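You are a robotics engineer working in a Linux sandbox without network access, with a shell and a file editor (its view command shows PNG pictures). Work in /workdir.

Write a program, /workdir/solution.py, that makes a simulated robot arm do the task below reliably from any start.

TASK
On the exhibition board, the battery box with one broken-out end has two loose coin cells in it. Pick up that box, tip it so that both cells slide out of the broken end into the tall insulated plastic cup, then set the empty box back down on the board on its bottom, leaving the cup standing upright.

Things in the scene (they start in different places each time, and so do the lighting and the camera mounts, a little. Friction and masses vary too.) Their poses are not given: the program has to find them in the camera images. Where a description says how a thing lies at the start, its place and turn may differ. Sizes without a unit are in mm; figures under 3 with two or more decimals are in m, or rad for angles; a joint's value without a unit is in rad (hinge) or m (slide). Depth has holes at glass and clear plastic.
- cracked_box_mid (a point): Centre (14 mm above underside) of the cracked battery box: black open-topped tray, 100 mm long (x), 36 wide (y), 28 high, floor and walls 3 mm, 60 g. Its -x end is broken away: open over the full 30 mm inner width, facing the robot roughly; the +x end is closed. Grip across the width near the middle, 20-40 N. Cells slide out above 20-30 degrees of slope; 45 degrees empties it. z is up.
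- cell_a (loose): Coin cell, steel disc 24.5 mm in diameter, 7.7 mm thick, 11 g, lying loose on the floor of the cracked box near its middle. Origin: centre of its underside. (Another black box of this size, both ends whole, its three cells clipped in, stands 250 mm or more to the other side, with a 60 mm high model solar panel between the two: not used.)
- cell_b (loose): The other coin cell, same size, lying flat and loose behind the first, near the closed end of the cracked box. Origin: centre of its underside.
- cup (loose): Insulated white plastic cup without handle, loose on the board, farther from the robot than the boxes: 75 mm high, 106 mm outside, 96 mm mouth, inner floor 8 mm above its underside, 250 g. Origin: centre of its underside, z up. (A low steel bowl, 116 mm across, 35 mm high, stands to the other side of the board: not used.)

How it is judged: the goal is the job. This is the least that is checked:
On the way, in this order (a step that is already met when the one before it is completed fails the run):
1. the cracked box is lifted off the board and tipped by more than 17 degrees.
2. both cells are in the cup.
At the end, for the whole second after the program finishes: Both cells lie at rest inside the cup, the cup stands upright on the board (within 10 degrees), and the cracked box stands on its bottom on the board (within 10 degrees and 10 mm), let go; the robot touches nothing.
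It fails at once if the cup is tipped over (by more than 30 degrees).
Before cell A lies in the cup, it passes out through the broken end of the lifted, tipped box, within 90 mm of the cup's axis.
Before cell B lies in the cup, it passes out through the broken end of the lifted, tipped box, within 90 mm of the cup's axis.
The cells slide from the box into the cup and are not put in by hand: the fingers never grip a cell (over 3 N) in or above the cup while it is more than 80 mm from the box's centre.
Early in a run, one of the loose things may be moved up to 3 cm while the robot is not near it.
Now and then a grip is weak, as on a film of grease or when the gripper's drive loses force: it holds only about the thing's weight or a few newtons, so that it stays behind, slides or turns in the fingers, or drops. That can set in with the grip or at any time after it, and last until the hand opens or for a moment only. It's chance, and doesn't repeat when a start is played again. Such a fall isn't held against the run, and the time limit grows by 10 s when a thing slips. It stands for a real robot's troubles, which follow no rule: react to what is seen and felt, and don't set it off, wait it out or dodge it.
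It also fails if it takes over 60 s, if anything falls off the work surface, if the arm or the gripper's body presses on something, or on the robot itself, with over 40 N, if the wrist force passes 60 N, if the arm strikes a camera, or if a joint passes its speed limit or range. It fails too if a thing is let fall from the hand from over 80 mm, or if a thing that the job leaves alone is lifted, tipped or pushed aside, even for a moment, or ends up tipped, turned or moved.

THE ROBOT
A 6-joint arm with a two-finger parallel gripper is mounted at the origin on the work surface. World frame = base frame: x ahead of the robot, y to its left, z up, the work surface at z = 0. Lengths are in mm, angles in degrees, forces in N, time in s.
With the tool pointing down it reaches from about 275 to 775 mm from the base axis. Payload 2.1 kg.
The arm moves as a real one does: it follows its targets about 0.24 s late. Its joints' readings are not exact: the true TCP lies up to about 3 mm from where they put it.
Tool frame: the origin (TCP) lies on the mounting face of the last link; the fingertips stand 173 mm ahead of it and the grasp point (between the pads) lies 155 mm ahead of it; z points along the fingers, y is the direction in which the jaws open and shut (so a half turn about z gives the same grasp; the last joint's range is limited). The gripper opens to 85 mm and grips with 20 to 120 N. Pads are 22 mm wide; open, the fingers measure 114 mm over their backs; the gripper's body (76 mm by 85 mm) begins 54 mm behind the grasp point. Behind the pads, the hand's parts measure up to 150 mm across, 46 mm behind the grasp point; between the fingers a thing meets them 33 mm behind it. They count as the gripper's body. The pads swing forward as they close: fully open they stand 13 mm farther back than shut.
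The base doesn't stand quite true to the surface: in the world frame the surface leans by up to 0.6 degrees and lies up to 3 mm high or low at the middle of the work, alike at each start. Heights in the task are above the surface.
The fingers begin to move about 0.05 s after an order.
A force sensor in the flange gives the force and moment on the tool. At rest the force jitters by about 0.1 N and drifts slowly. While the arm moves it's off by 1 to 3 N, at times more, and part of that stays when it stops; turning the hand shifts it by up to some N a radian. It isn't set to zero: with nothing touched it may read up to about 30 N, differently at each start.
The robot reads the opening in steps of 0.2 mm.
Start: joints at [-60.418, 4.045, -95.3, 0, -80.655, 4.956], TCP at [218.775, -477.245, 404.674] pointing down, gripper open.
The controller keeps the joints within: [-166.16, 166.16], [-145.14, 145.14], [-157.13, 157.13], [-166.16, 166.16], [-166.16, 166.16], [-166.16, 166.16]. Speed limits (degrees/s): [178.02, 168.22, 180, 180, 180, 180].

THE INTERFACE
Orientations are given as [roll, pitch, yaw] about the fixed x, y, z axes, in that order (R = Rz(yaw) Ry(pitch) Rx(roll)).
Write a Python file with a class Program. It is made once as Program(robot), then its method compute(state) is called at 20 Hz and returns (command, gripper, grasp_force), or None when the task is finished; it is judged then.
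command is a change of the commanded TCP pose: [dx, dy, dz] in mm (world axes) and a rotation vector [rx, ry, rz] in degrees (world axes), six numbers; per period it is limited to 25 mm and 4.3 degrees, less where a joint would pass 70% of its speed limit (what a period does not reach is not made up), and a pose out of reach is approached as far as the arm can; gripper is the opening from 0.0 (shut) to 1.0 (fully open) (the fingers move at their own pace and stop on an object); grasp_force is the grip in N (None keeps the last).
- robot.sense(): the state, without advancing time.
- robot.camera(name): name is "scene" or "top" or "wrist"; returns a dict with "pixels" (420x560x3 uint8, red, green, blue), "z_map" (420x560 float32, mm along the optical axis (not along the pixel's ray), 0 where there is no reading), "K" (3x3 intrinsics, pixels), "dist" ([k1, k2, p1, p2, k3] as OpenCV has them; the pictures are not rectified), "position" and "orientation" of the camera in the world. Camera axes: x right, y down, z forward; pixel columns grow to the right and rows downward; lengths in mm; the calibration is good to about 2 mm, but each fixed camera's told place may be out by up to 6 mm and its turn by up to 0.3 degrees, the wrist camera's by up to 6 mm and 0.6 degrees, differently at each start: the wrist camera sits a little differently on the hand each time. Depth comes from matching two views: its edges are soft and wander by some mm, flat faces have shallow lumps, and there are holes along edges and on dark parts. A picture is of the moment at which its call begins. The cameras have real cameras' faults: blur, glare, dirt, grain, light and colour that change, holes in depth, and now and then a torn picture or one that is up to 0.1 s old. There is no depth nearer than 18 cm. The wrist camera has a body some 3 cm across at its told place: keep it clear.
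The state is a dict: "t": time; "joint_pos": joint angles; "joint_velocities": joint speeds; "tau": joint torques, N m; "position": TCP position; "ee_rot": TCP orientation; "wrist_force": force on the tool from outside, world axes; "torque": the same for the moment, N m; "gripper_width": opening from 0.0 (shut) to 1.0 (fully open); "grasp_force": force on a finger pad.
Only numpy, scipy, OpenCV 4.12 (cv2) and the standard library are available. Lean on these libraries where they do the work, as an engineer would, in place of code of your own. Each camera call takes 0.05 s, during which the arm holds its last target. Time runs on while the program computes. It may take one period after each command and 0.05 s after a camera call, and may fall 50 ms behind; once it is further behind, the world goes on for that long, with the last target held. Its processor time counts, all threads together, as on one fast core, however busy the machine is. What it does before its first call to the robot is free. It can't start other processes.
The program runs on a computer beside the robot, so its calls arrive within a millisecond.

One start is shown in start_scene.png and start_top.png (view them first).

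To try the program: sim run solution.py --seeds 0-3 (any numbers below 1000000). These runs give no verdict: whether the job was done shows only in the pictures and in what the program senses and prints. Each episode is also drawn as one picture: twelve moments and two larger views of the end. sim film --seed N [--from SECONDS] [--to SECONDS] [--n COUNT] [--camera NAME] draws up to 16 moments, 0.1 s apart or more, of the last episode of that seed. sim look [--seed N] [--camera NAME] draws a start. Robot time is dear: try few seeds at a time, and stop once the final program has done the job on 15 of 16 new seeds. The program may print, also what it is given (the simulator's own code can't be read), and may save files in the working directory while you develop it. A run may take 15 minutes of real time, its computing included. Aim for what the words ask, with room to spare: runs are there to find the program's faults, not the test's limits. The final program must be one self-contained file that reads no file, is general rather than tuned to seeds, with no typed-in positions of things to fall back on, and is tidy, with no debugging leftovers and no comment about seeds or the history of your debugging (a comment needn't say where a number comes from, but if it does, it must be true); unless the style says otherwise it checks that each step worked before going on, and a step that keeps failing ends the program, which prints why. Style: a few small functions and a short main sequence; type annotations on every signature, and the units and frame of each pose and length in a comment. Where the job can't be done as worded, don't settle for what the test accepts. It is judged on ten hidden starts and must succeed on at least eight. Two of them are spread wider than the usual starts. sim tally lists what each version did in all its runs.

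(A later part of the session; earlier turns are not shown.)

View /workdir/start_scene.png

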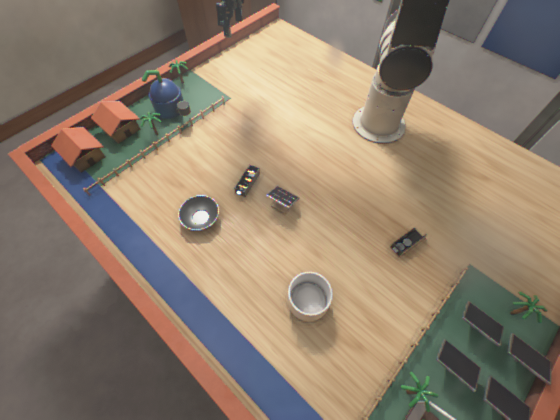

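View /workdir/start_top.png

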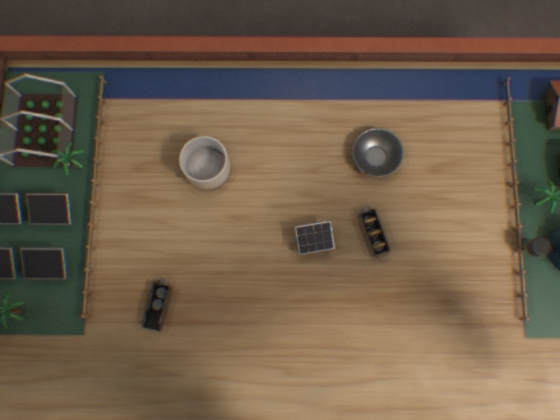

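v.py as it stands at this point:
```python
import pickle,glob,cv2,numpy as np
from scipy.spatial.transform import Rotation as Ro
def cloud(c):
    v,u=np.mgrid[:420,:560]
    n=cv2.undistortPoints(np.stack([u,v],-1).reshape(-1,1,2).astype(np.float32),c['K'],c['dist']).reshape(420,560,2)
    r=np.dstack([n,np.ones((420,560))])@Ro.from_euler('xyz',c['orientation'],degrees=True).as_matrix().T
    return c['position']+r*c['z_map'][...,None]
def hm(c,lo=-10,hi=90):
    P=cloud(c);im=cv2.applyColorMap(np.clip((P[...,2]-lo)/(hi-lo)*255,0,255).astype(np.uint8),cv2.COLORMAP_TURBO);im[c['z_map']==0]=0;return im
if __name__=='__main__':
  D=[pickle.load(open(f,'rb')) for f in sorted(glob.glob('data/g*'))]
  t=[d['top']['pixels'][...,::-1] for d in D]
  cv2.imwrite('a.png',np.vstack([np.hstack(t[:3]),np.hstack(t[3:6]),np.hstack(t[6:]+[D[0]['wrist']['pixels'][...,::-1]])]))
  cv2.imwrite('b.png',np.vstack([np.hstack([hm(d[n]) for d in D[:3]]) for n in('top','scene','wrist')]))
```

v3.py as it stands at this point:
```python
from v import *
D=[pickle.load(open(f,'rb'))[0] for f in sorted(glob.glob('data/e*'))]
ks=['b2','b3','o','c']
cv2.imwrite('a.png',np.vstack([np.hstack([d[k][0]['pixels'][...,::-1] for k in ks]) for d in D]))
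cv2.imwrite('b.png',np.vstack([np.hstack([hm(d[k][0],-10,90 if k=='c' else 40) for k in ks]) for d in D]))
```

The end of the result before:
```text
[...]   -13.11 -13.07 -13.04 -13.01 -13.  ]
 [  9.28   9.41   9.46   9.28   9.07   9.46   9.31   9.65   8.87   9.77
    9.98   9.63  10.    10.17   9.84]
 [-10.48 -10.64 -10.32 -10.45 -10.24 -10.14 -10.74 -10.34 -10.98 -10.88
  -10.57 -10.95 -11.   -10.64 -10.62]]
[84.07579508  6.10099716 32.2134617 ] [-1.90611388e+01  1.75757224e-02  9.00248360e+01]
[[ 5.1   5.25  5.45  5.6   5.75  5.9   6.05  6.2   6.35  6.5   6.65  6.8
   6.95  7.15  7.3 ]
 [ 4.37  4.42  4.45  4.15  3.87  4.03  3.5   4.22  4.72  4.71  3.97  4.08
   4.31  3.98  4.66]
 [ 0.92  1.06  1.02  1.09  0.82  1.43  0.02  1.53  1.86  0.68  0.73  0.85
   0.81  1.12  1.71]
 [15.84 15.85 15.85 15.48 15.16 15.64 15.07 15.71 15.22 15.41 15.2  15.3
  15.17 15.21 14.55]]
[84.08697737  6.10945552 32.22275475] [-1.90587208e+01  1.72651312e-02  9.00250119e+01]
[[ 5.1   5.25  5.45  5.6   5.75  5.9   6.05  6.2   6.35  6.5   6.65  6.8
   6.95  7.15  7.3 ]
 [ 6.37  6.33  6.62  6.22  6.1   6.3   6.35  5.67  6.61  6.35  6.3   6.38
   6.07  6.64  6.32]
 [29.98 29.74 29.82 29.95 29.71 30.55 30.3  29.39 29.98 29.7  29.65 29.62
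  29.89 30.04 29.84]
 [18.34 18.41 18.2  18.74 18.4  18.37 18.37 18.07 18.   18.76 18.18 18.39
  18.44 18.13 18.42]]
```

```bash
cd /workdir; cat > solution.py <<'E'
"""Pour two coin cells from the cracked battery box into the cup, then put the box back.

Lengths are in mm, angles in degrees, forces in N, times in s. Positions and yaws are in
the world frame unless noted; a "height" is measured from the board. The box frame has its
origin at the centre of the box's underside, x towards the closed end, z up.
"""
from typing import Any, Generator, NamedTuple

import cv2
import numpy as np
from scipy import ndimage
from scipy.optimize import least_squares
from scipy.spatial.transform import Rotation

Command = tuple[np.ndarray, float, float]
Steps = Generator[Command, None, Any]

PERIOD = 0.05
WORK_MIN, WORK_MAX = np.array([230, -440]), np.array([820, 440])  # searched x, y, mm
BOX_LENGTH, BOX_WIDTH = 100.0, 36.0  # mm
RIM_RADIUS, RIM_HEIGHT = 50.5, 75.0  # middle of the cup's rim, mm
CELL_VOLUME = np.pi * 12.25**2 * 7.7  # mm^3
STROKE, GRIP_FORCE = 85.0, 30.0  # mm, N
TCP_IN_BOX = np.array([3.0, 0.0, 179.0])  # TCP while gripping, box frame, mm
LIP_IN_BOX = np.array([-50.0, 0.0, 0.0])  # lower edge of the broken end, box frame, mm
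CARRY_HEIGHT = 97.0  # of the box's underside, mm
POUR_TILT = 50.0  # degrees
POUR_SKEW = 70.0  # degrees off the radial direction, which would straighten the wrist
ATTEMPTS = 4


class Pose(NamedTuple):
    position: np.ndarray  # TCP, world frame, mm
    rotation: Rotation  # tool frame to world frame


class Thing(NamedTuple):
    position: np.ndarray  # centre of the underside, world frame, mm
    yaw: float  # degrees about world z
    cells: int  # coin cells seen in it


class Failure(Exception):
    """The job cannot go on."""


class Slip(Exception):
    """The box is no longer held as it was gripped."""


# ---------------------------------------------------------------- seeing

def scan(robot: Any, camera: str) -> tuple[np.ndarray, np.ndarray]:
    """Points (world x, y, height; mm) and the board's plane (world z = plane @ [x, y, 1])."""
    shots = [robot.camera(camera) for _ in range(3)]
    depth, shot = np.sort([s["z_map"] for s in shots], axis=0)[1], shots[-1]
    rows, cols = np.nonzero(depth)
    rays = cv2.undistortPoints(np.c_[cols, rows].astype(np.float32)[:, None], shot["K"], shot["dist"])
    local = np.c_[rays[:, 0], np.ones(len(rows))] * depth[rows, cols, None]
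    points = shot["position"] + Rotation.from_euler("xyz", shot["orientation"], degrees=True).apply(local)
    points = points[np.all((points[:, :2] > WORK_MIN) & (points[:, :2] < WORK_MAX), axis=1)]
    sample = points[::11]
    design = np.c_[sample[:, :2], np.ones(len(sample))]
    plane = np.array([0.0, 0.0, np.percentile(sample[:, 2], 35)])
    for band in (10, 5, 4):
        on_board = abs(sample[:, 2] - design @ plane) < band
        plane = np.linalg.lstsq(design[on_board], sample[on_board, 2], rcond=None)[0]
    points[:, 2] -= points[:, :2] @ plane[:2] + plane[2]
    return points, plane


def clusters(points: np.ndarray, least: int) -> list[np.ndarray]:
    """Groups of at least `least` points that touch when seen from above on a 4 mm grid."""
    index = tuple(((points[:, :2] - WORK_MIN) // 4).astype(int).T)
    grid = np.zeros((WORK_MAX - WORK_MIN) // 4 + 1, bool)
    grid[index] = True
    labels = ndimage.label(grid, np.ones((3, 3)))[0][index]
    return [points[labels == i] for i in np.flatnonzero(np.bincount(labels) >= least)]


def outline(points: np.ndarray) -> tuple[np.ndarray, float, float, float]:
    """Centre (world x, y), length, width (mm) and yaw of the smallest rectangle round points."""
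    centre, (a, b), angle = cv2.minAreaRect(points[:, :2].astype(np.float32))
    return np.array(centre), max(a, b), min(a, b), (angle + (90 if a >= b else 0)) % 180 - 90


def attitude(yaw: float, tilt: float = 0.0) -> Rotation:
    """Box frame to world frame; a positive tilt lowers the broken end."""
    return Rotation.from_euler("yz", [-tilt, yaw], degrees=True)


def wrap(angle: float) -> float:
    return (angle + 180) % 360 - 180


def bearing(position: np.ndarray) -> float:
    return float(np.degrees(np.arctan2(position[1], position[0])))


def count_cells(points: np.ndarray, floor: float) -> int:
    """Number of cells that fill the room between a floor (height, mm) and the points on it."""
    raised = points[(points[:, 2] > floor + 4.5) & (points[:, 2] < floor + 28)]
    _, first = np.unique(raised[:, :2] // 1.5, axis=0, return_index=True)
    return round((raised[first, 2] - floor).sum() * 1.5**2 / CELL_VOLUME)


def fit_rim(points: np.ndarray, guess: np.ndarray) -> np.ndarray | None:
    """Centre (world x, y, mm) of the cup's rim near a guess, if a hollow ring is there."""
    near = points[np.linalg.norm(points[:, :2] - guess[:2], axis=1) < RIM_RADIUS + 45]
    rim = near[abs(near[:, 2] - (RIM_HEIGHT - 8)) < 17, :2]
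    if len(rim) < 60:
        return None
    rim = rim[::len(rim) // 500 + 1]
    centre = guess[:2]
    for scale in (15, 3):
        fit = least_squares(lambda c: np.linalg.norm(rim - c, axis=1) - RIM_RADIUS, centre,
                            loss="cauchy", f_scale=scale)
        centre = fit.x
    spokes = rim[abs(fit.fun) < 7] - centre
    sectors = np.unique(np.degrees(np.arctan2(*spokes.T)) // 20)
    inside = near[np.linalg.norm(near[:, :2] - centre, axis=1) < 30, 2]
    return centre if len(sectors) >= 11 and np.sum(inside > 40) <= 0.2 * len(inside) else None


def find_cup(points: np.ndarray) -> np.ndarray | None:
    """Centre (world x, y, mm) of the cup in an overview."""
    rims = (fit_rim(points, outline(blob)[0]) for blob in clusters(points[points[:, 2] > 35], 80))
    return next((rim for rim in rims if rim is not None), None)


def box_candidates(points: np.ndarray) -> list[np.ndarray]:
    """Centres (world x, y, mm) of box-sized things in an overview, the emptiest first."""
    found = []
    for blob in clusters(points[points[:, 2] > 8], 120):
        centre, length, width, _ = outline(blob)
        if 55 < length < 140 and 20 < width < 65 and np.percentile(blob[:, 2], 90) < 42:
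            found.append((blob[:, 2].sum(), centre))
    return [centre for _, centre in sorted(found, key=lambda item: item[0])]


def fit_box(points: np.ndarray, plane: np.ndarray) -> Thing | None:
    """The cracked box in a close view: upright walls that are joined at one end only."""
    for blob in clusters(points[points[:, 2] > 7], 600):
        walls = blob[blob[:, 2] > 20]
        if len(walls) < 200 or np.percentile(walls[:, 2], 95) > 33:
            continue
        centre, length, width, yaw = outline(walls)
        if not (85 < length < 125 and abs(width - BOX_WIDTH) < 8):
            continue
        x, y, _ = attitude(yaw).inv().apply(walls - [*centre, 0]).T
        across = x[abs(y) < 9]
        if len(across) < 20 or max(np.mean(across > 30), np.mean(across < -30)) < 0.85:
            continue
        if np.median(across) < 0:
            x, yaw = -x, wrap(yaw + 180)
        closed_end = np.percentile(x[abs(y) > 11], 99)
        origin = [*centre, 0] + attitude(yaw).apply([closed_end - BOX_LENGTH / 2, 0, 0])
        local = attitude(yaw).inv().apply(blob - origin)
        inside = (abs(local[:, 0] + 3) < 48) & (abs(local[:, 1]) < 13) & (local[:, 2] < 20)
        origin[2] = plane @ [*origin[:2], 1]
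        return Thing(origin, yaw, count_cells(local[inside], 3.0))
    return None
E
cat > t.py <<'E'
import pickle,glob,time,numpy as np,solution as S
S.round=lambda x:float('%.2f'%x)
class R:
    def __init__(s,c):s.c=c
    def camera(s,n):return s.c
np.set_printoptions(precision=1,suppress=True)
for f in sorted(glob.glob('data/g*')):
    d=pickle.load(open(f,'rb'));t=time.time();p,_=S.scan(R(d['top']),'');c=S.find_cup(p);b=S.box_candidates(p);t=time.time()-t
    print(c,S.find_cup(S.scan(R(d['top2']),'')[0]),[S.fit_rim(S.scan(R(d['scene']),'')[0],c+o) for o in([0,0],[-35,0],[0,35])],b,'%.2f'%t)
for f in sorted(glob.glob('data/e*')):
    d=pickle.load(open(f,'rb'))[0];p,_=S.scan(R(d['top'][0]),'');c=S.find_cup(p);print(c,S.box_candidates(p))
    for k in('b1','b2','b3','o'):t=time.time();print('  ',k,S.fit_box(*S.scan(R(d[k][0]),'')),'%.2f'%(time.time()-t))
    p,_=S.scan(R(d['c'][0]),'');c=S.fit_rim(p,c);r=np.linalg.norm(p[:,:2]-c,axis=1)
    print('  cup',c,np.array([np.median(p[abs(r-a)<1,2]) for a in range(24,54,2)]))
E
python3 t.py
```

```text
[639.5 163.1] [638.4 163.4] [array([641.9, 169. ]), array([641.9, 169. ]), array([641.9, 169. ])] [array([ 549.5, -273.7]), array([459.8, 190.9])] 0.06
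[ 659.1 -122.6] [ 657.2 -121.6] [array([ 652. , -115.3]), array([ 652. , -115.3]), array([ 652. , -115.3])] [array([545.9, 205.6]), array([ 475.7, -143.1])] 0.05
[649.2 262.2] [649.1 261.4] [array([642.4, 259.4]), array([642.4, 259.4]), array([642.4, 259.4])] [array([544.8, 169.9]), array([ 484.1, -140.8])] 0.05
[ 668.7 -151.9] [ 668.7 -152.2] [array([ 677.2, -159.9]), array([ 677.1, -159.9]), array([ 677.1, -159.7])] [array([ 522.1, -157.3]), array([490.2, 223. ])] 0.05
[603.9 -23. ] [604.6 -22.2] [array([613.1, -19.8]), array([612.8, -19.5]), array([613.1, -19.8])] [array([461. , 187.3]), array([ 531.7, -140.6])] 0.05
[546.  260.1] [546.5 259.1] [array([547.3, 260.8]), array([547.3, 260.8]), array([547.3, 260.8])] [array([ 502.9, -229.8]), array([436.2, 195.8])] 0.05
[640.  193.5] [641.8 193.8] [array([642.7, 192.8]), array([642.7, 192.8]), array([642.7, 192.8])] [array([ 439.8, -219.9]), array([473.4, 181.5])] 0.05
[664.4 -69.9] [664.7 -69.2] [array([667.6, -66.1]), array([667.6, -66.1]), array([667.6, -66.1])] [array([520.1, 139.3]), array([ 437.7, -175.6])] 0.05
[594.6 -36.3] [array([ 561.6, -223.2]), array([523.5, 142. ])]
   b1 Thing(position=array([ 549.6, -224.5,    0.9]), yaw=-12.334701538085938, cells=1.8) 0.03
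   b2 Thing(position=array([ 549. , -224.5,    1. ]), yaw=-12.147560119628906, cells=1.84) 0.03
   b3 Thing(position=array([ 549.7, -224.8,    0.8]), yaw=-12.292282104492188, cells=1.84) 0.03
   o None 0.03
  cup [606.7 -36.7] [ 7.8  7.8  7.7  7.7  7.8  7.7  7.7  7.7  7.7  7.8  8.1 11.  49.  70.6
 74.1]
[576.8 -40.4] [array([339.8, 285. ]), array([ 398.4, -177.2])]
   b1 Thing(position=array([331.9, 280.7,  -5. ]), yaw=-8.435562133789062, cells=1.84) 0.03
   b2 Thing(position=array([332.1, 281.2,  -5.1]), yaw=-8.368598937988281, cells=1.96) 0.04
   b3 Thing(position=array([333.1, 281. ,  -4.8]), yaw=-8.422210693359375, cells=2.0) 0.04
   o None 0.04
  cup [569.2 -18.7] [ 8.1  8.   8.   8.   8.   8.1  8.   8.   8.1  8.   8.4 12.2 50.6 68.7
 74.3]
[632.7 102.8] [array([427.6, 233.8]), array([ 483.1, -208.3])]
   b1 Thing(position=array([417.9, 229.1,  -0.6]), yaw=23.400609970092773, cells=1.73) 0.04
   b2 Thing(position=array([417.5, 229.2,  -0.8]), yaw=23.02568817138672, cells=1.76) 0.04
   b3 Thing(position=array([418.4, 229.8,  -0.7]), yaw=22.97441864013672, cells=1.76) 0.04
   o None 0.04
  cup [645.1 108.7] [ 7.9  8.   7.9  7.9  7.9  7.8  7.8  7.8  7.9  8.   8.4 28.3 54.2 71.7
 74. ]
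[ 625.1 -186.3] [array([448.8,  70.3]), array([ 439.6, -233.7])]
   b1 Thing(position=array([434. ,  80.9,  -4.8]), yaw=-41.00221633911133, cells=1.8) 0.04
   b2 Thing(position=array([434.1,  80.4,  -4.9]), yaw=-40.78862762451172, cells=1.83) 0.04
   b3 Thing(position=array([433.8,  79.6,  -4.7]), yaw=-40.74204635620117, cells=1.92) 0.03
   o None 0.04
  cup [ 628.2 -200.8] [ 8.   8.   8.   8.   8.   8.1  8.1  8.1  8.1  8.1  8.5 12.7 56.3 69.
 74. ]
```

```bash
cd /workdir; cat >> solution.py <<'E'


# ---------------------------------------------------------------- moving

def holding(origin: np.ndarray, yaw: float, tilt: float = 0.0) -> Pose:
    """Tool pose that puts the gripped box's origin at a point (world, mm)."""
    box = attitude(yaw, tilt)
    return Pose(origin + box.apply(TCP_IN_BOX), box * Rotation.from_euler("x", 180, degrees=True))


def above(box: Thing, height: float) -> Pose:
    """Tool pose `height` mm above the grip on the standing box."""
    return holding(box.position + [0, 0, height], box.yaw)


def viewing(position: np.ndarray, yaw: float, height: float) -> Pose:
    """Tool pose, `height` mm above a grip, from which the wrist camera sees a world point."""
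    return holding([*position[:2], height] - attitude(yaw).apply([55, 0, 0]), yaw)


def pouring(cup: Thing, yaw: float, tilt: float) -> Pose:
    """Tool pose with the box's lip over the cup, sinking into the mouth as the tilt grows."""
    height = CARRY_HEIGHT - 0.55 * tilt
    lip = cup.position + attitude(yaw).apply([10, 0, height])
    return holding(lip - attitude(yaw, tilt).apply(LIP_IN_BOX), yaw, tilt)


class Arm:
    """The commanded pose and opening, and the motions that change them."""

    def __init__(self, robot: Any) -> None:
        self.robot = robot
        self.state = robot.sense()
        self.target = self.pose()
        self.opening = STROKE  # mm

    def pose(self) -> Pose:
        return Pose(self.state["position"], Rotation.from_euler("xyz", self.state["ee_rot"], degrees=True))

    def command(self, pose: Pose) -> Command:
        turn = (pose.rotation * self.target.rotation.inv()).as_rotvec(degrees=True)
        change = np.r_[pose.position - self.target.position, turn]
        self.target = pose
        return change, self.opening / STROKE, GRIP_FORCE

    def wait(self, seconds: float) -> Steps:
        for _ in range(round(seconds / PERIOD)):
            yield self.command(self.target)

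    def move(self, goal: Pose, speed: float = 260.0, turn_rate: float = 50.0) -> Steps:
        """Smooth straight move at a mean speed (mm/s) and turn rate (degrees/s) at most."""
        start = self.target
        shift = goal.position - start.position
        turn = (goal.rotation * start.rotation.inv()).as_rotvec(degrees=True)
        distance = np.linalg.norm(shift)
        seconds = max(distance / speed, np.linalg.norm(turn) / turn_rate, np.sqrt(distance / 200))
        for u in np.linspace(0, 1, int(seconds / PERIOD) + 2)[1:]:
            share = u * u * (3 - 2 * u)
            yield self.command(Pose(start.position + share * shift,
                                    Rotation.from_rotvec(share * turn, degrees=True) * start.rotation))

    def reach(self, goal: Pose) -> Steps:
        """Move, settle and check that the arm got there."""
        for _ in range(3):
            yield from self.move(goal)
            yield from self.wait(0.45)
            now = self.pose()
            if (np.linalg.norm(now.position - goal.position) < 2.5
                    and (now.rotation * goal.rotation.inv()).magnitude() < np.radians(1)):
                return
            self.target = now
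        raise Failure(f"the arm does not reach {goal.position.round()}")

    def lower(self, distance: float, speed: float) -> Steps:
        """Go down by `distance` mm at `speed` mm/s, or to a touch. Returns the mm left over."""
        free, end = self.state["wrist_force"][2], self.target.position[2] - distance
        for _ in range(int((distance / speed + 0.35) / PERIOD)):
            touched = self.state["wrist_force"][2] - free > 5
            x, y, z = self.target.position
            z = self.state["position"][2] if touched else max(end, z - speed * PERIOD)
            yield self.command(Pose(np.array([x, y, z]), self.target.rotation))
            if touched:
                break
        return self.target.position[2] - end

    def fingers(self, opening: float) -> Steps:
        self.opening = opening
        yield from self.wait(0.8)


# ---------------------------------------------------------------- the job

def job(arm: Arm) -> Steps:
    points, _ = scan(arm.robot, "top")
    c, boxes = find_cup(points), box_candidates(points)
    yield from arm.reach(viewing(c, 0, 160))
    points, plane = scan(arm.robot, "wrist")
    c = fit_rim(points, c)
    cup = Thing(np.r_[c, plane @ [*c, 1]], 0, 0)
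    yield from arm.reach(viewing(boxes[0], 0, 115))
    box = fit_box(*scan(arm.robot, "wrist"))
    print(cup, box)
    box.position[2] *= .5
    cup.position[2] *= .5
    arm.opening = 66
    yield from arm.move(above(box, 90))
    yield from arm.reach(above(box, 32))
    print((yield from arm.lower(32, 45)))
    yield from arm.fingers(0)
    arm.snap("grip")
    yield from arm.reach(above(box, CARRY_HEIGHT))
    arm.snap("lift")
    yaw = min((bearing(cup.position) + s * POUR_SKEW for s in (1, -1)), key=lambda y: abs(y - box.yaw))
    yield from arm.reach(pouring(cup, yaw, 0))
    arm.snap("over")
    for t in (15, 30, 50):
        yield from arm.move(pouring(cup, yaw, t), turn_rate=20)
        yield from arm.wait(.4)
        arm.snap("t%d" % t)
    yield from arm.move(pouring(cup, yaw, 0))
    yield from arm.move(above(box, CARRY_HEIGHT))
    yield from arm.reach(above(box, 20))
    print((yield from arm.lower(21, 15)))
    yield from arm.fingers(66)
    yield from arm.move(above(box, 100))
    yield from arm.reach(viewing(box.position, box.yaw, 115))
    print(fit_box(*scan(arm.robot, "wrist")))
    arm.snap("box")
    yield from arm.reach(viewing(c, 0, 160))
    arm.snap("cup")


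class Program:
    def __init__(self, robot: Any) -> None:
        self.arm = Arm(robot)
        self.steps = job(self.arm)

    def compute(self, state: dict[str, Any]) -> Command | None:
        self.arm.state = state
        try:
            return next(self.steps, None)
        except Failure as failure:
            print(f"Stopped: {failure}")
            return None
E
cat > tail.py <<'E'

import pickle,time
_P=Program
def _snap(s,k): s.im[k]=(s.robot.camera('wrist'),s.state,s.robot.camera('scene'))
Arm.snap=_snap
class Program(_P):
    def __init__(s,r):
        super().__init__(r);s.arm.im={};s.log=[]
    def compute(s,st):
        s.log.append(st);c=super().compute(st)
        if c is None:
            n='/workdir/data/r%d.pkl'%time.time_ns();pickle.dump((s.arm.im,s.log),open(n,'wb'));print(n)
        return c
E
cat solution.py tail.py > dev.py; sim run dev.py --seeds 0-3;  cat > v3.py <<'E'
from v import *
D=[pickle.load(open(f,'rb'))[0] for f in sorted(glob.glob('data/r*'))]
ks=['grip','lift','over','t50','cup']
cv2.imwrite('a.png',np.vstack([np.hstack([d[k][0]['pixels'][:,80:480,::-1] for k in ks]) for d in D]))
E
python3 v3.py
```

View /workdir/a.png

```text
seed 0: ran (26.15 s)
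  peaks (forces smoothed over 0.04 s; joint_speed as a share of its limit): {'wrist_N': 19.81, 'joint_speed': 0.44}
  printed:
    Thing(position=array([645.15151634, 241.71741831,  -1.84297879]), yaw=0, cells=0) Thing(position=array([521.64998359, 171.23675799,  -0.92003762]), yaw=-32.08734130859375, cells=2)
    0.0
    1.812188258697006
    Thing(position=array([520.42041734, 170.77278186,  -0.83946914]), yaw=-32.11886978149414, cells=0)
    /workdir/data/r1799215072783461829.pkl
seed 1: ran (25.4 s)
  peaks (forces smoothed over 0.04 s; joint_speed as a share of its limit): {'wrist_N': 21.12, 'joint_speed': 0.42}
  printed:
    Thing(position=array([ 6.94366631e+02, -1.67748201e+02, -2.71338462e-01]), yaw=0, cells=0) Thing(position=array([ 5.13774653e+02, -1.66841652e+02,  1.71252232e-01]), yaw=44.74164581298828, cells=2)
    0.0
    1.8513603263282334
    Thing(position=array([ 5.08352777e+02, -1.66574479e+02,  4.38413458e-01]), yaw=44.9388427734375, cells=0)
    /workdir/data/r1799215071998852290.pkl
seed 2: ran (26.6 s)
  peaks (forces smoothed over 0.04 s; joint_speed as a share of its limit): {'wrist_N': 12.55, 'joint_speed': 0.44}
  printed:
    Thing(position=array([ 663.25682734, -115.18234751,   -3.54530368]), yaw=0, cells=0) Thing(position=array([525.51850253, 202.13529751,  -4.83041836]), yaw=-23.274879455566406, cells=2)
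    0.0
    9.314666059062063
    Thing(position=array([523.81854499, 201.56681494,  -4.65463282]), yaw=-23.54729461669922, cells=0)
    /workdir/data/r1799215074121888504.pkl
seed 3: ran (28.65 s)
  peaks (forces smoothed over 0.04 s; joint_speed as a share of its limit): {'wrist_N': 17.96, 'joint_speed': 0.5}
  printed:
    Thing(position=array([ 6.59218173e+02,  1.57944202e+02, -1.87829937e-01]), yaw=0, cells=0) Thing(position=array([ 538.3712858 , -266.69830445,    2.57189532]), yaw=7.670200824737549, cells=2)
    0.0
    1.8200262128177371
    Thing(position=array([ 538.12695409, -266.82351235,    2.63582758]), yaw=7.55350399017334, cells=0)
    /workdir/data/r1799215073418954426.pkl
seed 0 drawn, picture: /workdir/pics/film_16_0.png
seed 1 drawn, picture: /workdir/pics/film_16_1.png
seed 2 drawn, picture: /workdir/pics/film_16_2.png
seed 3 drawn, picture: /workdir/pics/film_16_3.png
4 run
```

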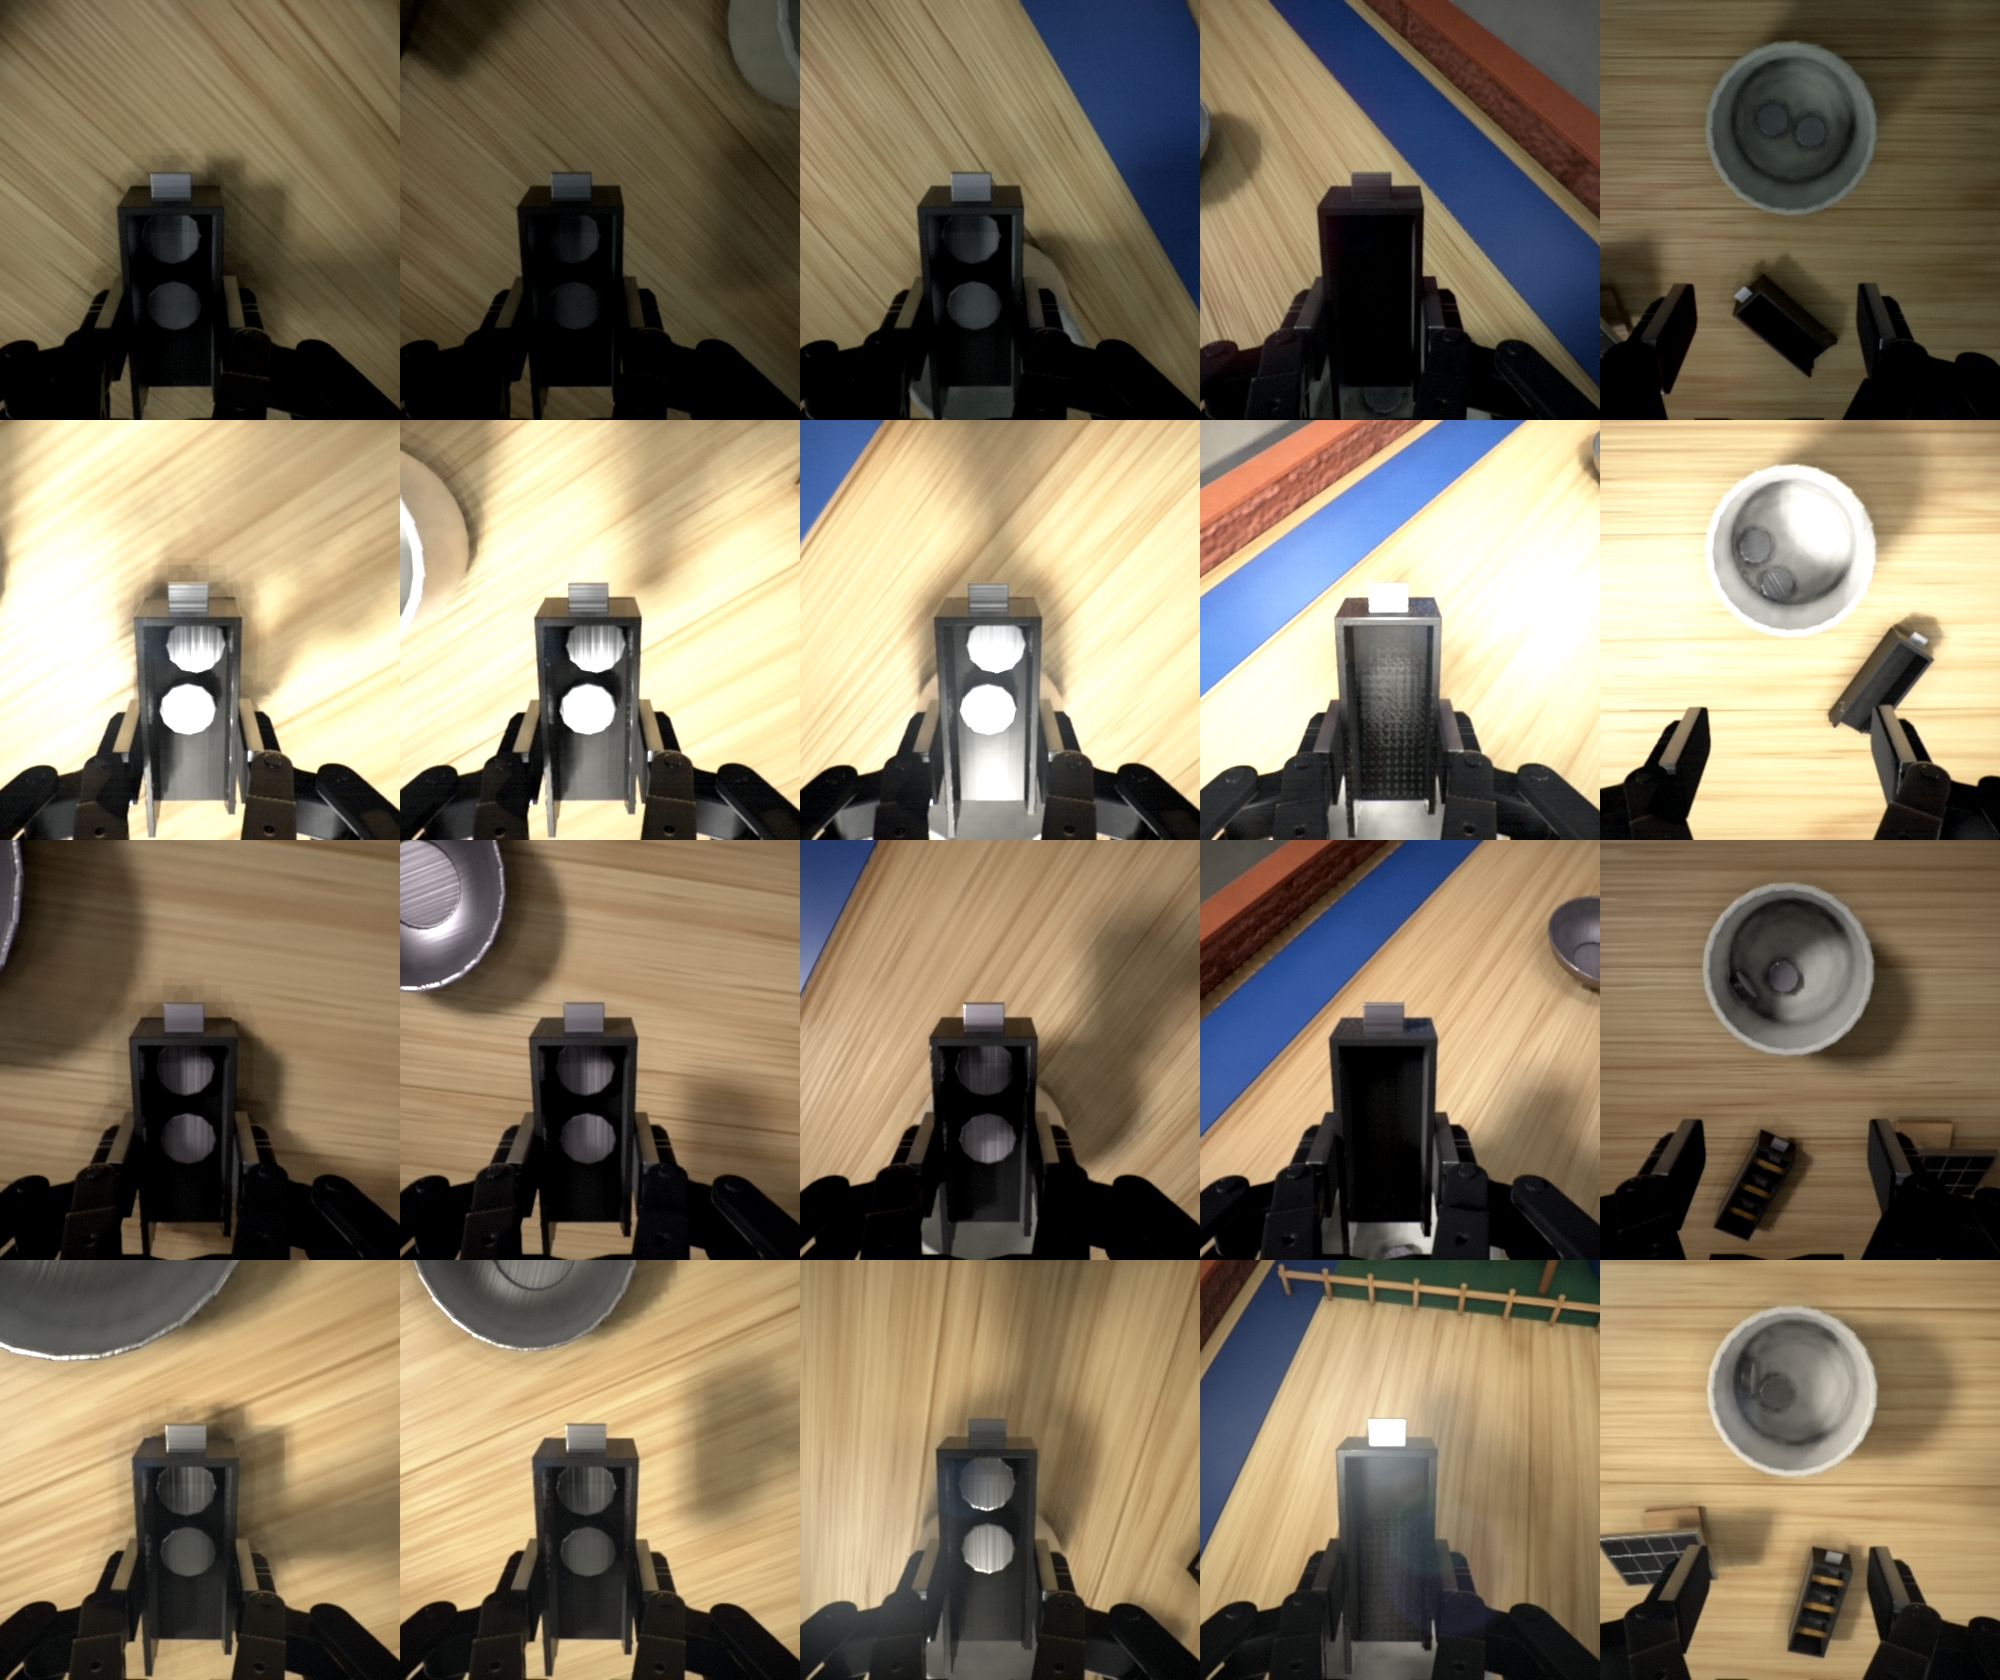

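```bash
cd /workdir; cat > v4.py <<'E'
from v import *
np.set_printoptions(precision=2,suppress=True,linewidth=200)
F=sorted(glob.glob('data/r*'));D=[pickle.load(open(f,'rb')) for f in F]
for im,log in (D[0],D[3]):
    print()
    for s in log[::6]:
        if s['gripper_width']<.7:print('%.2f w%.1f g%.1f z%.1f'%(s['t'],s['gripper_width']*85,s['grasp_force'],s['position'][2]),s['wrist_force'])
def crop(c,p):
    q=c['K']@Ro.from_euler('xyz',c['orientation'],degrees=True).inv().apply(p-c['position']);u,v=q[:2]/q[2]
    return cv2.resize(cv2.getRectSubPix(c['pixels'][...,::-1].copy(),(160,168),(u,v)),(400,420),interpolation=cv2.INTER_CUBIC)
cv2.imwrite('a.png',np.vstack([np.hstack([hm(d['lift'][0],-10,140)[:,80:480],hm(d['over'][0],-10,140)[:,80:480],hm(d['box'][0],-10,40)[:,80:480],hm(d['cup'][0],0,45)[:,80:480],crop(d['t50'][2],d['t50'][1]['position']-[0,0,120])]) for d,_ in D]))
E
python3 v4.py
```

View /workdir/a.png

View /workdir/pics/film_16_2.png

```text

7.35 w53.0 g0.0 z179.9 [  2.21 -11.46  -7.7 ]
7.65 w35.3 g32.7 z179.9 [  1.38 -10.57   5.49]
7.95 w35.3 g32.7 z179.9 [  1.3  -10.61   5.48]
8.35 w35.3 g31.0 z181.4 [  2.26 -11.21  -9.19]
8.65 w35.3 g31.0 z223.0 [  2.41 -10.98  -9.03]
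8.95 w35.3 g31.0 z268.6 [  2.41 -10.89  -8.63]
9.25 w35.3 g31.0 z275.1 [  3.03 -10.92  -8.62]
9.65 w35.3 g31.0 z278.1 [  1.99 -11.62  -8.4 ]
9.95 w35.3 g31.0 z278.2 [  1.89 -11.11  -9.17]
10.25 w35.3 g31.0 z277.3 [  2.62 -10.78  -7.83]
10.55 w35.3 g31.0 z274.2 [  2.48 -11.06  -9.19]
10.85 w35.3 g31.0 z277.0 [  1.85 -10.32  -8.42]
11.25 w35.3 g31.0 z275.4 [  2.13 -10.6   -8.55]
11.55 w35.3 g31.0 z275.9 [  1.88 -10.88  -7.85]
11.85 w35.3 g31.0 z276.4 [  1.26 -11.86  -7.35]
12.25 w35.3 g31.0 z275.4 [  1.79 -11.37  -7.77]
12.55 w35.3 g31.0 z274.1 [  1.87 -11.19  -7.1 ]
12.85 w35.3 g31.0 z268.5 [  1.75 -11.24  -7.29]
13.15 w35.3 g31.4 z263.4 [  0.7  -12.19  -6.78]
13.55 w35.3 g31.3 z262.3 [  1.25 -12.03  -6.82]
13.85 w35.3 g31.3 z260.4 [  1.21 -11.65  -7.51]
14.15 w35.3 g31.3 z249.0 [  1.36 -12.56  -6.49]
14.45 w35.3 g31.3 z233.8 [ -0.47 -12.61  -6.92]
14.75 w35.3 g31.3 z226.5 [  0.47 -13.6   -6.74]
15.15 w35.3 g31.3 z225.7 [  0.09 -13.77  -6.5 ]
15.45 w35.3 g31.3 z229.6 [ -0.2  -13.98  -6.44]
15.75 w35.3 g31.3 z248.9 [  0.91 -11.41  -7.93]
16.05 w35.3 g31.3 z267.6 [  1.66 -10.98  -8.35]
16.35 w35.3 g31.3 z272.9 [  2.28 -11.25  -8.54]
16.65 w35.3 g31.3 z275.9 [  2.73 -10.93  -8.21]
16.95 w35.3 g31.3 z278.1 [  2.1  -11.21  -7.22]
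17.25 w35.3 g31.3 z278.3 [  2.01 -11.24  -8.5 ]
17.55 w35.3 g31.3 z253.6 [  2.83 -10.4   -8.59]
17.85 w35.3 g31.3 z210.0 [  3.31 -10.87  -8.66]
18.15 w35.3 g31.3 z201.0 [  2.71 -11.16  -8.26]
18.45 w35.3 g31.3 z199.1 [  2.1  -11.02  -7.91]
18.75 w35.3 g31.3 z194.7 [  2.89 -11.37  -7.95]
19.05 w35.3 g31.3 z190.3 [  2.81 -11.04  -8.4 ]
19.35 w35.3 g31.3 z185.8 [  2.92 -10.89  -8.38]
19.65 w35.3 g31.3 z181.3 [  2.49 -11.08  -8.08]
19.95 w48.4 g0.0 z179.6 [  2.27 -11.06  -7.74]

7.65 w35.3 g32.0 z177.4 [ -2.47  -4.59 -13.67]
7.95 w35.3 g32.0 z177.4 [ -2.39  -4.34 -13.44]
8.35 w35.3 g31.4 z177.4 [ -1.34  -4.46 -18.03]
8.65 w35.3 g30.3 z201.8 [ -0.18  -6.17 -27.71]
8.95 w35.3 g30.3 z255.6 [ -1.2   -5.77 -27.18]
9.25 w35.3 g30.3 z271.9 [ -0.39  -6.03 -27.56]
9.65 w35.3 g30.3 z273.8 [ -0.5   -5.87 -26.91]
9.95 w35.3 g30.3 z275.0 [ -0.87  -5.61 -27.19]
10.25 w35.3 g30.3 z275.4 [ -0.73  -7.17 -26.76]
10.55 w35.3 g30.3 z275.8 [ -0.2   -5.96 -27.65]
10.85 w35.1 g37.2 z275.5 [ -0.95  -7.63 -26.75]
11.15 w35.1 g37.2 z274.4 [ -0.81  -7.2  -27.44]
11.45 w35.1 g37.2 z275.3 [ -1.19  -7.25 -27.1 ]
11.85 w35.1 g37.2 z274.4 [ -0.44  -7.53 -26.71]
12.15 w35.1 g37.3 z274.1 [ -0.57  -6.61 -27.04]
12.45 w35.1 g37.3 z274.2 [ -0.81  -6.92 -26.91]
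12.75 w35.1 g37.3 z273.9 [ -0.78  -7.08 -26.87]
13.15 w35.1 g37.3 z273.2 [ -0.67  -7.36 -26.6 ]
13.45 w35.1 g37.3 z267.9 [ -1.43  -7.2  -26.75]
13.75 w35.1 g37.4 z262.0 [ -0.85  -6.74 -26.83]
14.05 w35.1 g37.3 z260.8 [ -0.59  -6.74 -26.54]
14.45 w35.1 g37.3 z260.0 [ -0.76  -6.87 -26.58]
14.75 w35.1 g37.3 z250.6 [ -0.62  -6.9  -26.09]
15.05 w35.1 g37.3 z235.7 [ -0.94  -6.37 -26.1 ]
15.35 w35.1 g37.3 z225.5 [ -1.23  -6.03 -26.4 ]
15.75 w35.1 g37.3 z224.1 [ -1.33  -6.23 -26.05]
16.05 w35.1 g37.3 z224.5 [ -1.15  -5.86 -26.03]
16.35 w35.1 g37.3 z240.2 [  0.05  -6.16 -25.26]
16.65 w35.1 g37.3 z261.6 [ -0.6   -7.26 -26.66]
16.95 w35.1 g37.3 z272.0 [ -0.44  -8.08 -26.83]
17.25 w35.1 g37.3 z273.9 [ -0.26  -7.37 -27.02]
17.55 w35.1 g37.3 z275.1 [  0.09  -7.04 -26.44]
17.85 w35.1 g37.3 z275.5 [ -0.99  -5.91 -26.09]
18.15 w35.1 g37.3 z275.2 [ -0.11  -5.96 -27.77]
18.45 w35.1 g37.3 z274.7 [ -0.48  -4.81 -26.71]
18.75 w35.1 g37.3 z258.4 [ -0.32  -5.45 -26.27]
19.05 w35.1 g37.3 z213.1 [ -1.13  -5.9  -27.58]
19.35 w35.1 g37.3 z198.7 [ -0.51  -6.08 -26.61]
19.65 w35.1 g37.3 z197.1 [ -0.52  -5.81 -26.73]
19.95 w35.1 g37.3 z192.9 [ -0.12  -5.7  -27.03]
20.25 w35.1 g37.3 z188.5 [ -0.43  -5.75 -26.71]
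20.55 w35.1 g38.8 z184.5 [ -3.49  -5.82 -14.45]
```

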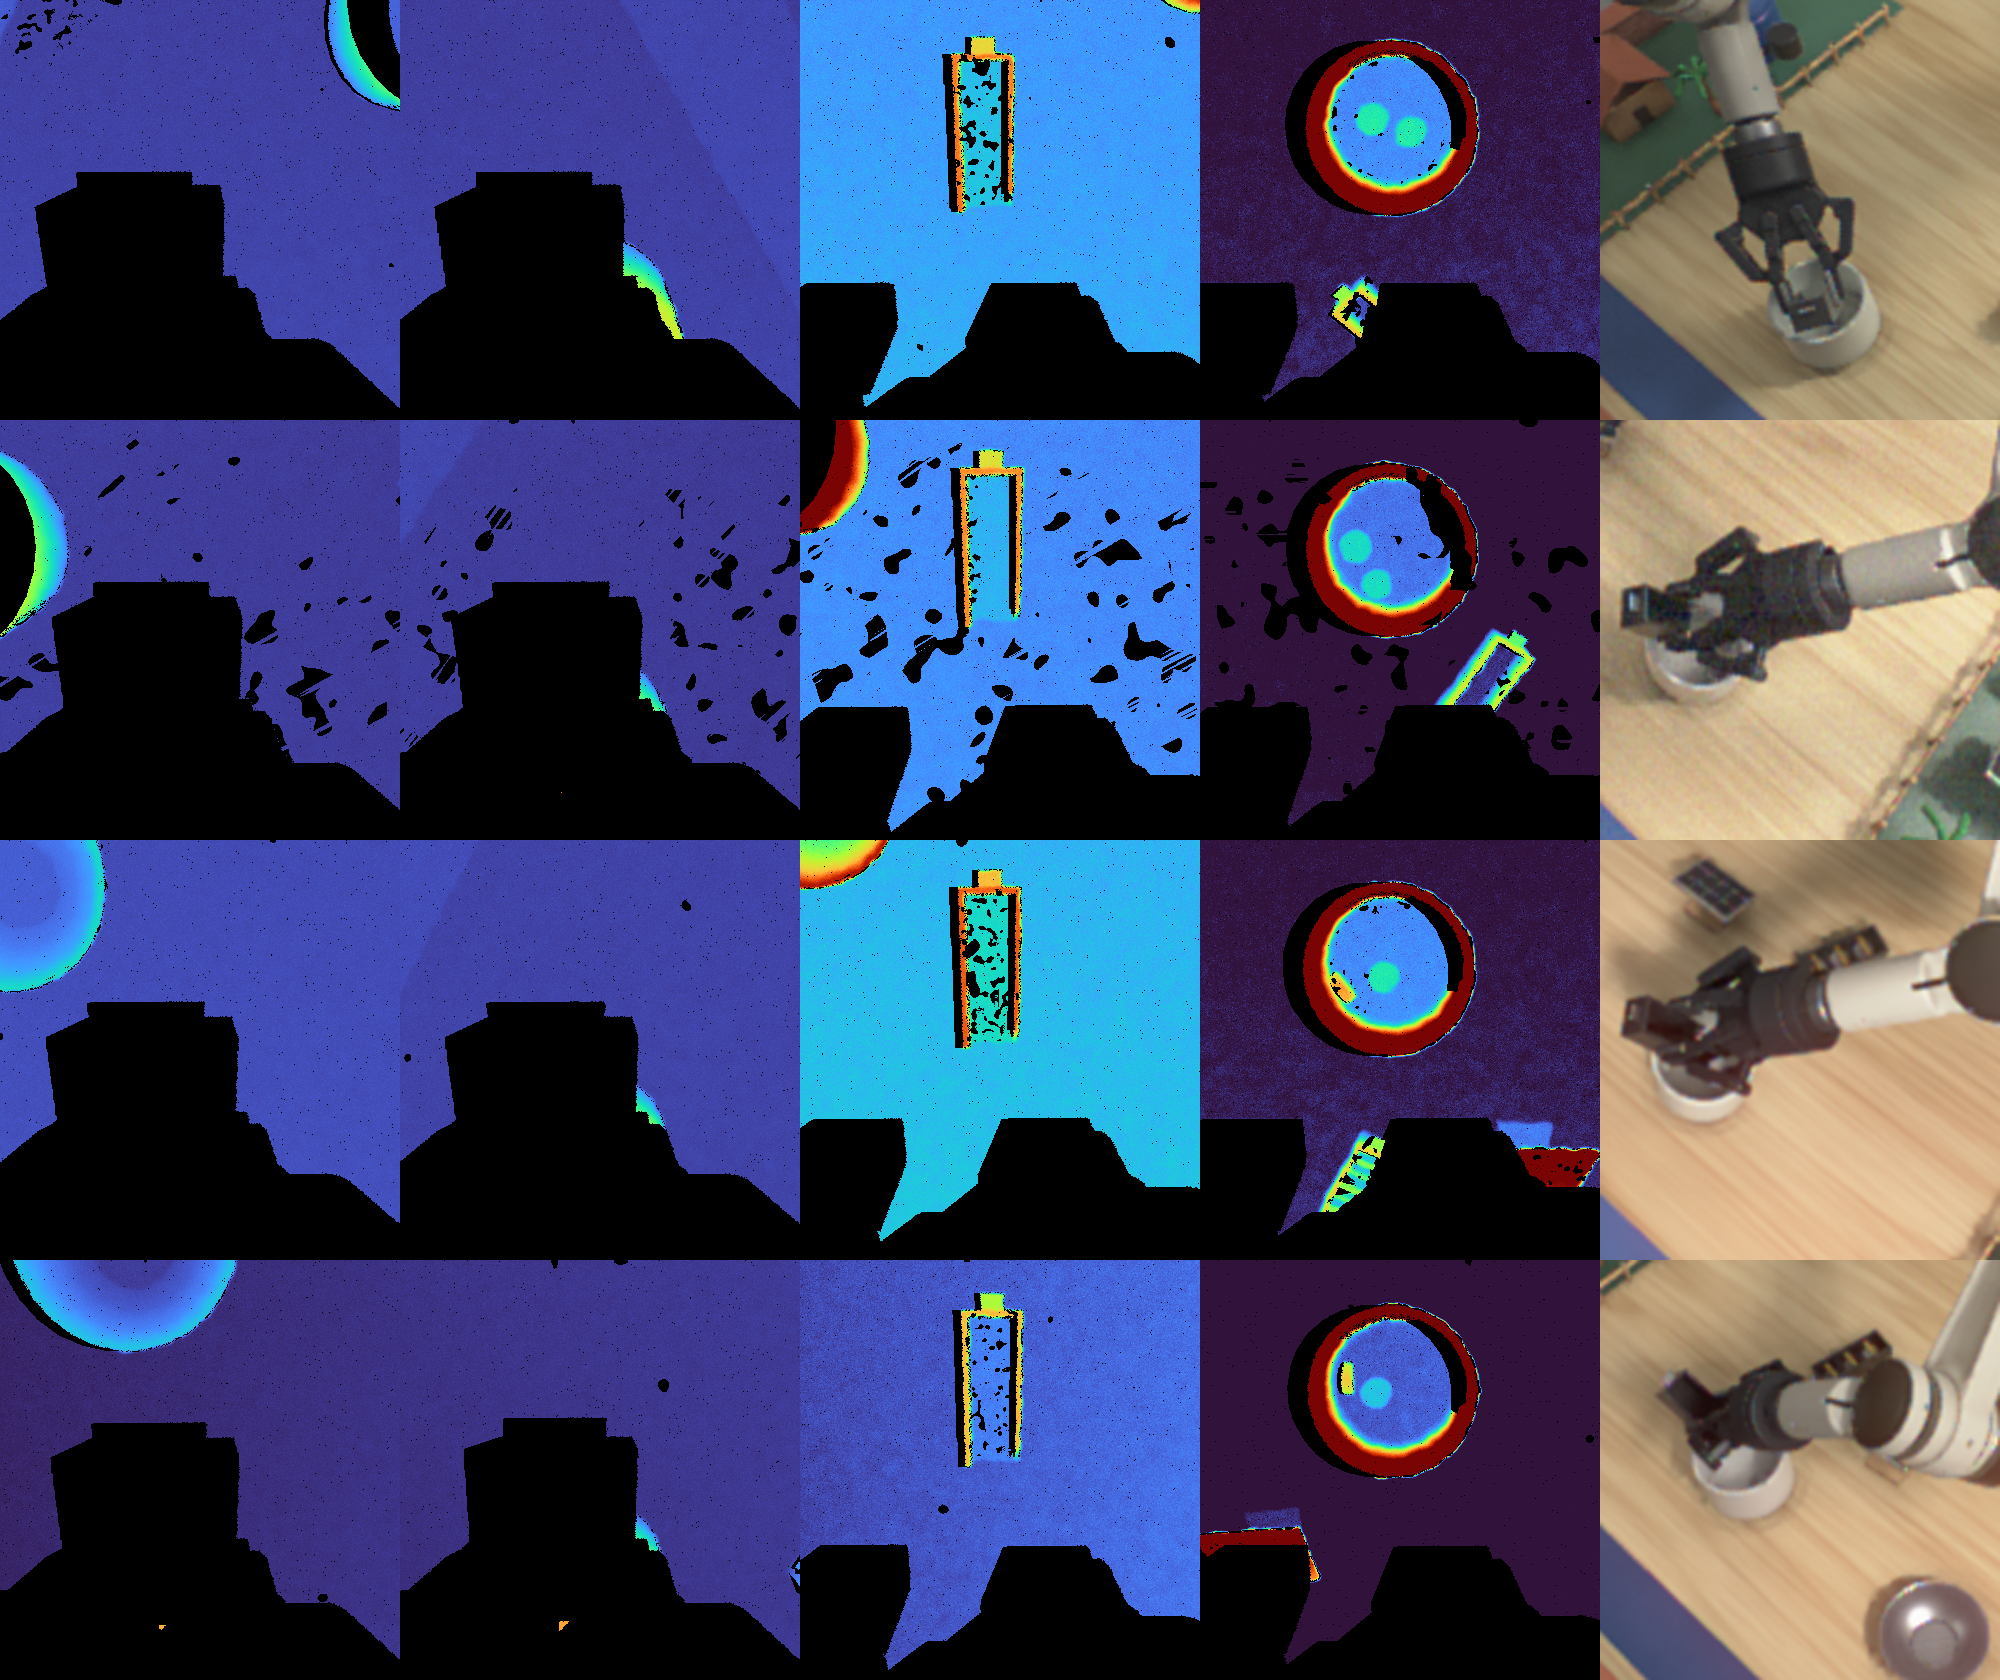

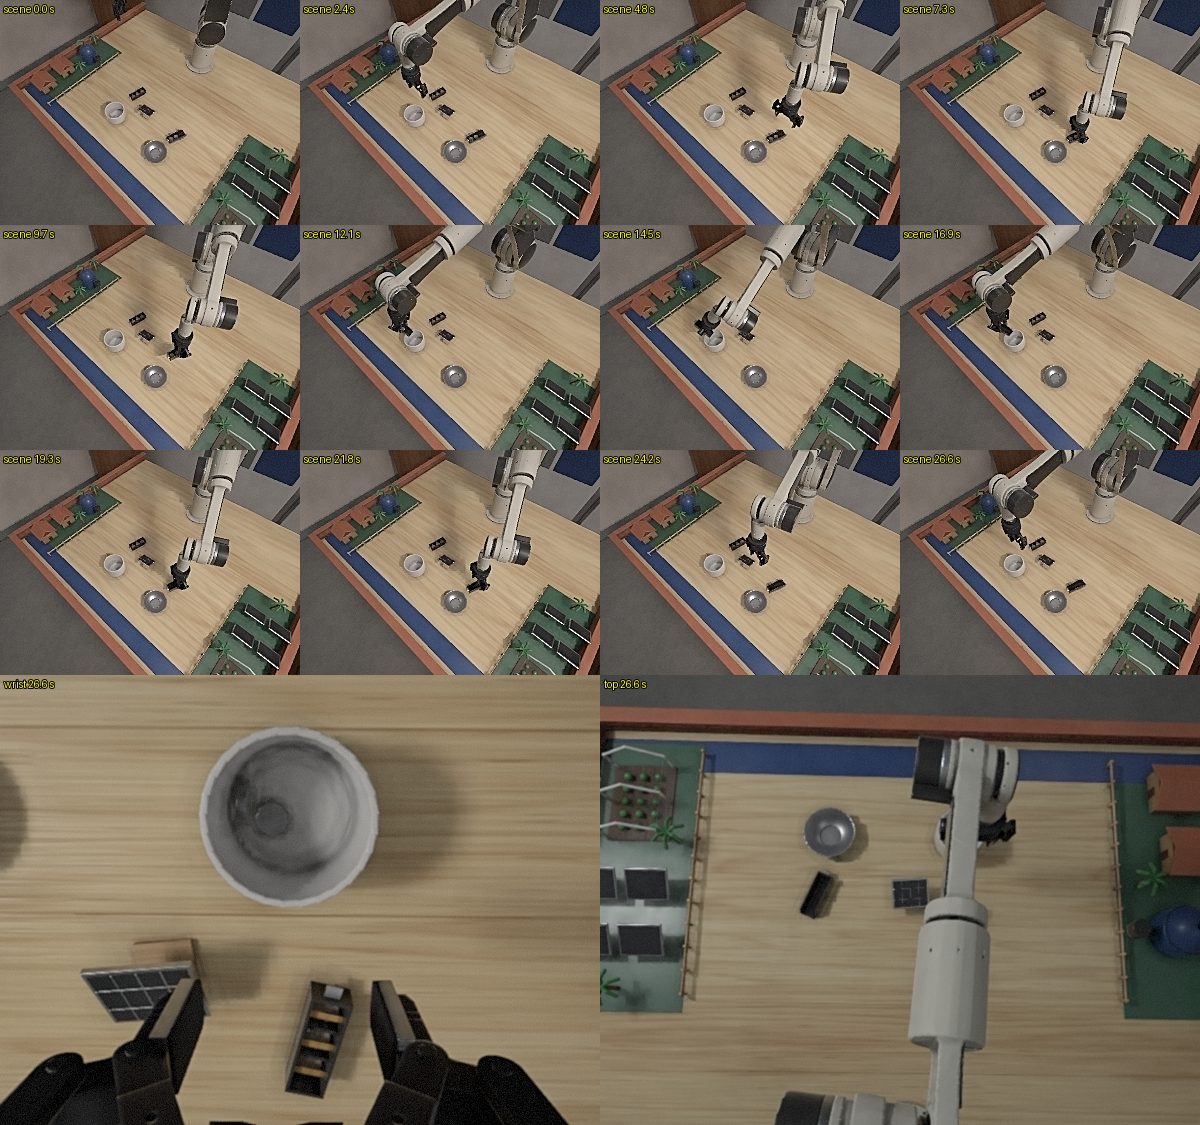

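```bash
cd /workdir; python3 - <<'E'
from v import *
np.set_printoptions(precision=2,suppress=True,linewidth=200)
F=sorted(glob.glob('data/r*'));D=[pickle.load(open(f,'rb')) for f in F]
for s in D[3][1]:
    if 10.4<s['t']<11:print('%.2f w%.1f g%.1f'%(s['t'],s['gripper_width']*85,s['grasp_force']),s['position'],s['wrist_force'])
import solution as S
S.round=lambda x:float('%.2f'%x)
class R:
    def __init__(s,c):s.c=c
    def camera(s,n):return s.c
for im,_ in D:
    p,_=S.scan(R(im['cup'][0]),'');c=S.find_cup(p);r=np.linalg.norm(p[:,:2]-c,axis=1)
    print(c,[S.count_cells(p[r<a],8) for a in(42,43,44,45)],[S.fit_rim(S.scan(R(im[k][2]),'')[0],c) for k in('grip','lift','over','cup')])
E
sim film --seed 2 --from 25.9 --to 27.5 --n 6 --camera wrist
```

```text
10.45 w35.3 g30.3 [598.24  23.98 275.68] [ -1.06  -6.07 -27.09]
10.50 w35.3 g30.3 [604.96   6.7  275.71] [ -0.88  -5.99 -26.47]
10.55 w35.3 g30.3 [611.63 -10.61 275.77] [ -0.2   -5.96 -27.65]
10.60 w35.3 g30.2 [618.2  -27.77 275.78] [ -0.93  -6.3  -27.18]
10.65 w35.4 g23.8 [624.63 -44.58 275.75] [  0.34  -6.11 -27.92]
10.70 w35.7 g7.8 [630.86 -61.06 275.75] [  0.12  -5.08 -26.79]
10.75 w35.1 g37.2 [636.83 -76.88 275.69] [ -0.01  -6.26 -27.13]
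10.80 w35.1 g37.2 [642.49 -92.02 275.61] [ -0.92  -7.37 -26.38]
10.85 w35.1 g37.2 [ 647.81 -106.3   275.51] [ -0.95  -7.63 -26.75]
10.90 w35.1 g37.2 [ 652.7  -119.62  275.37] [ -0.54  -7.38 -25.59]
10.95 w35.1 g37.2 [ 657.13 -131.78  275.22] [ -0.33  -7.66 -26.75]
[ 695.56 -168.98] [1.88, 1.88, 1.88, 1.88] [array([ 701.16, -169.81]), array([ 701.88, -168.3 ]), None, None]
[645.06 240.1 ] [1.77, 1.81, 1.85, 1.89] [array([645.35, 243.4 ]), array([645.42, 242.7 ]), None, None]
[660.52 157.45] [1.53, 1.66, 1.74, 1.84] [array([661.42, 160.81]), array([662.43, 159.56]), None, None]
[ 662.76 -115.38] [2.01, 2.01, 2.01, 2.04] [array([ 667.31, -105.6 ]), array([ 667.93, -105.75]), None, None]
picture: /workdir/pics/part_0_2.png
```

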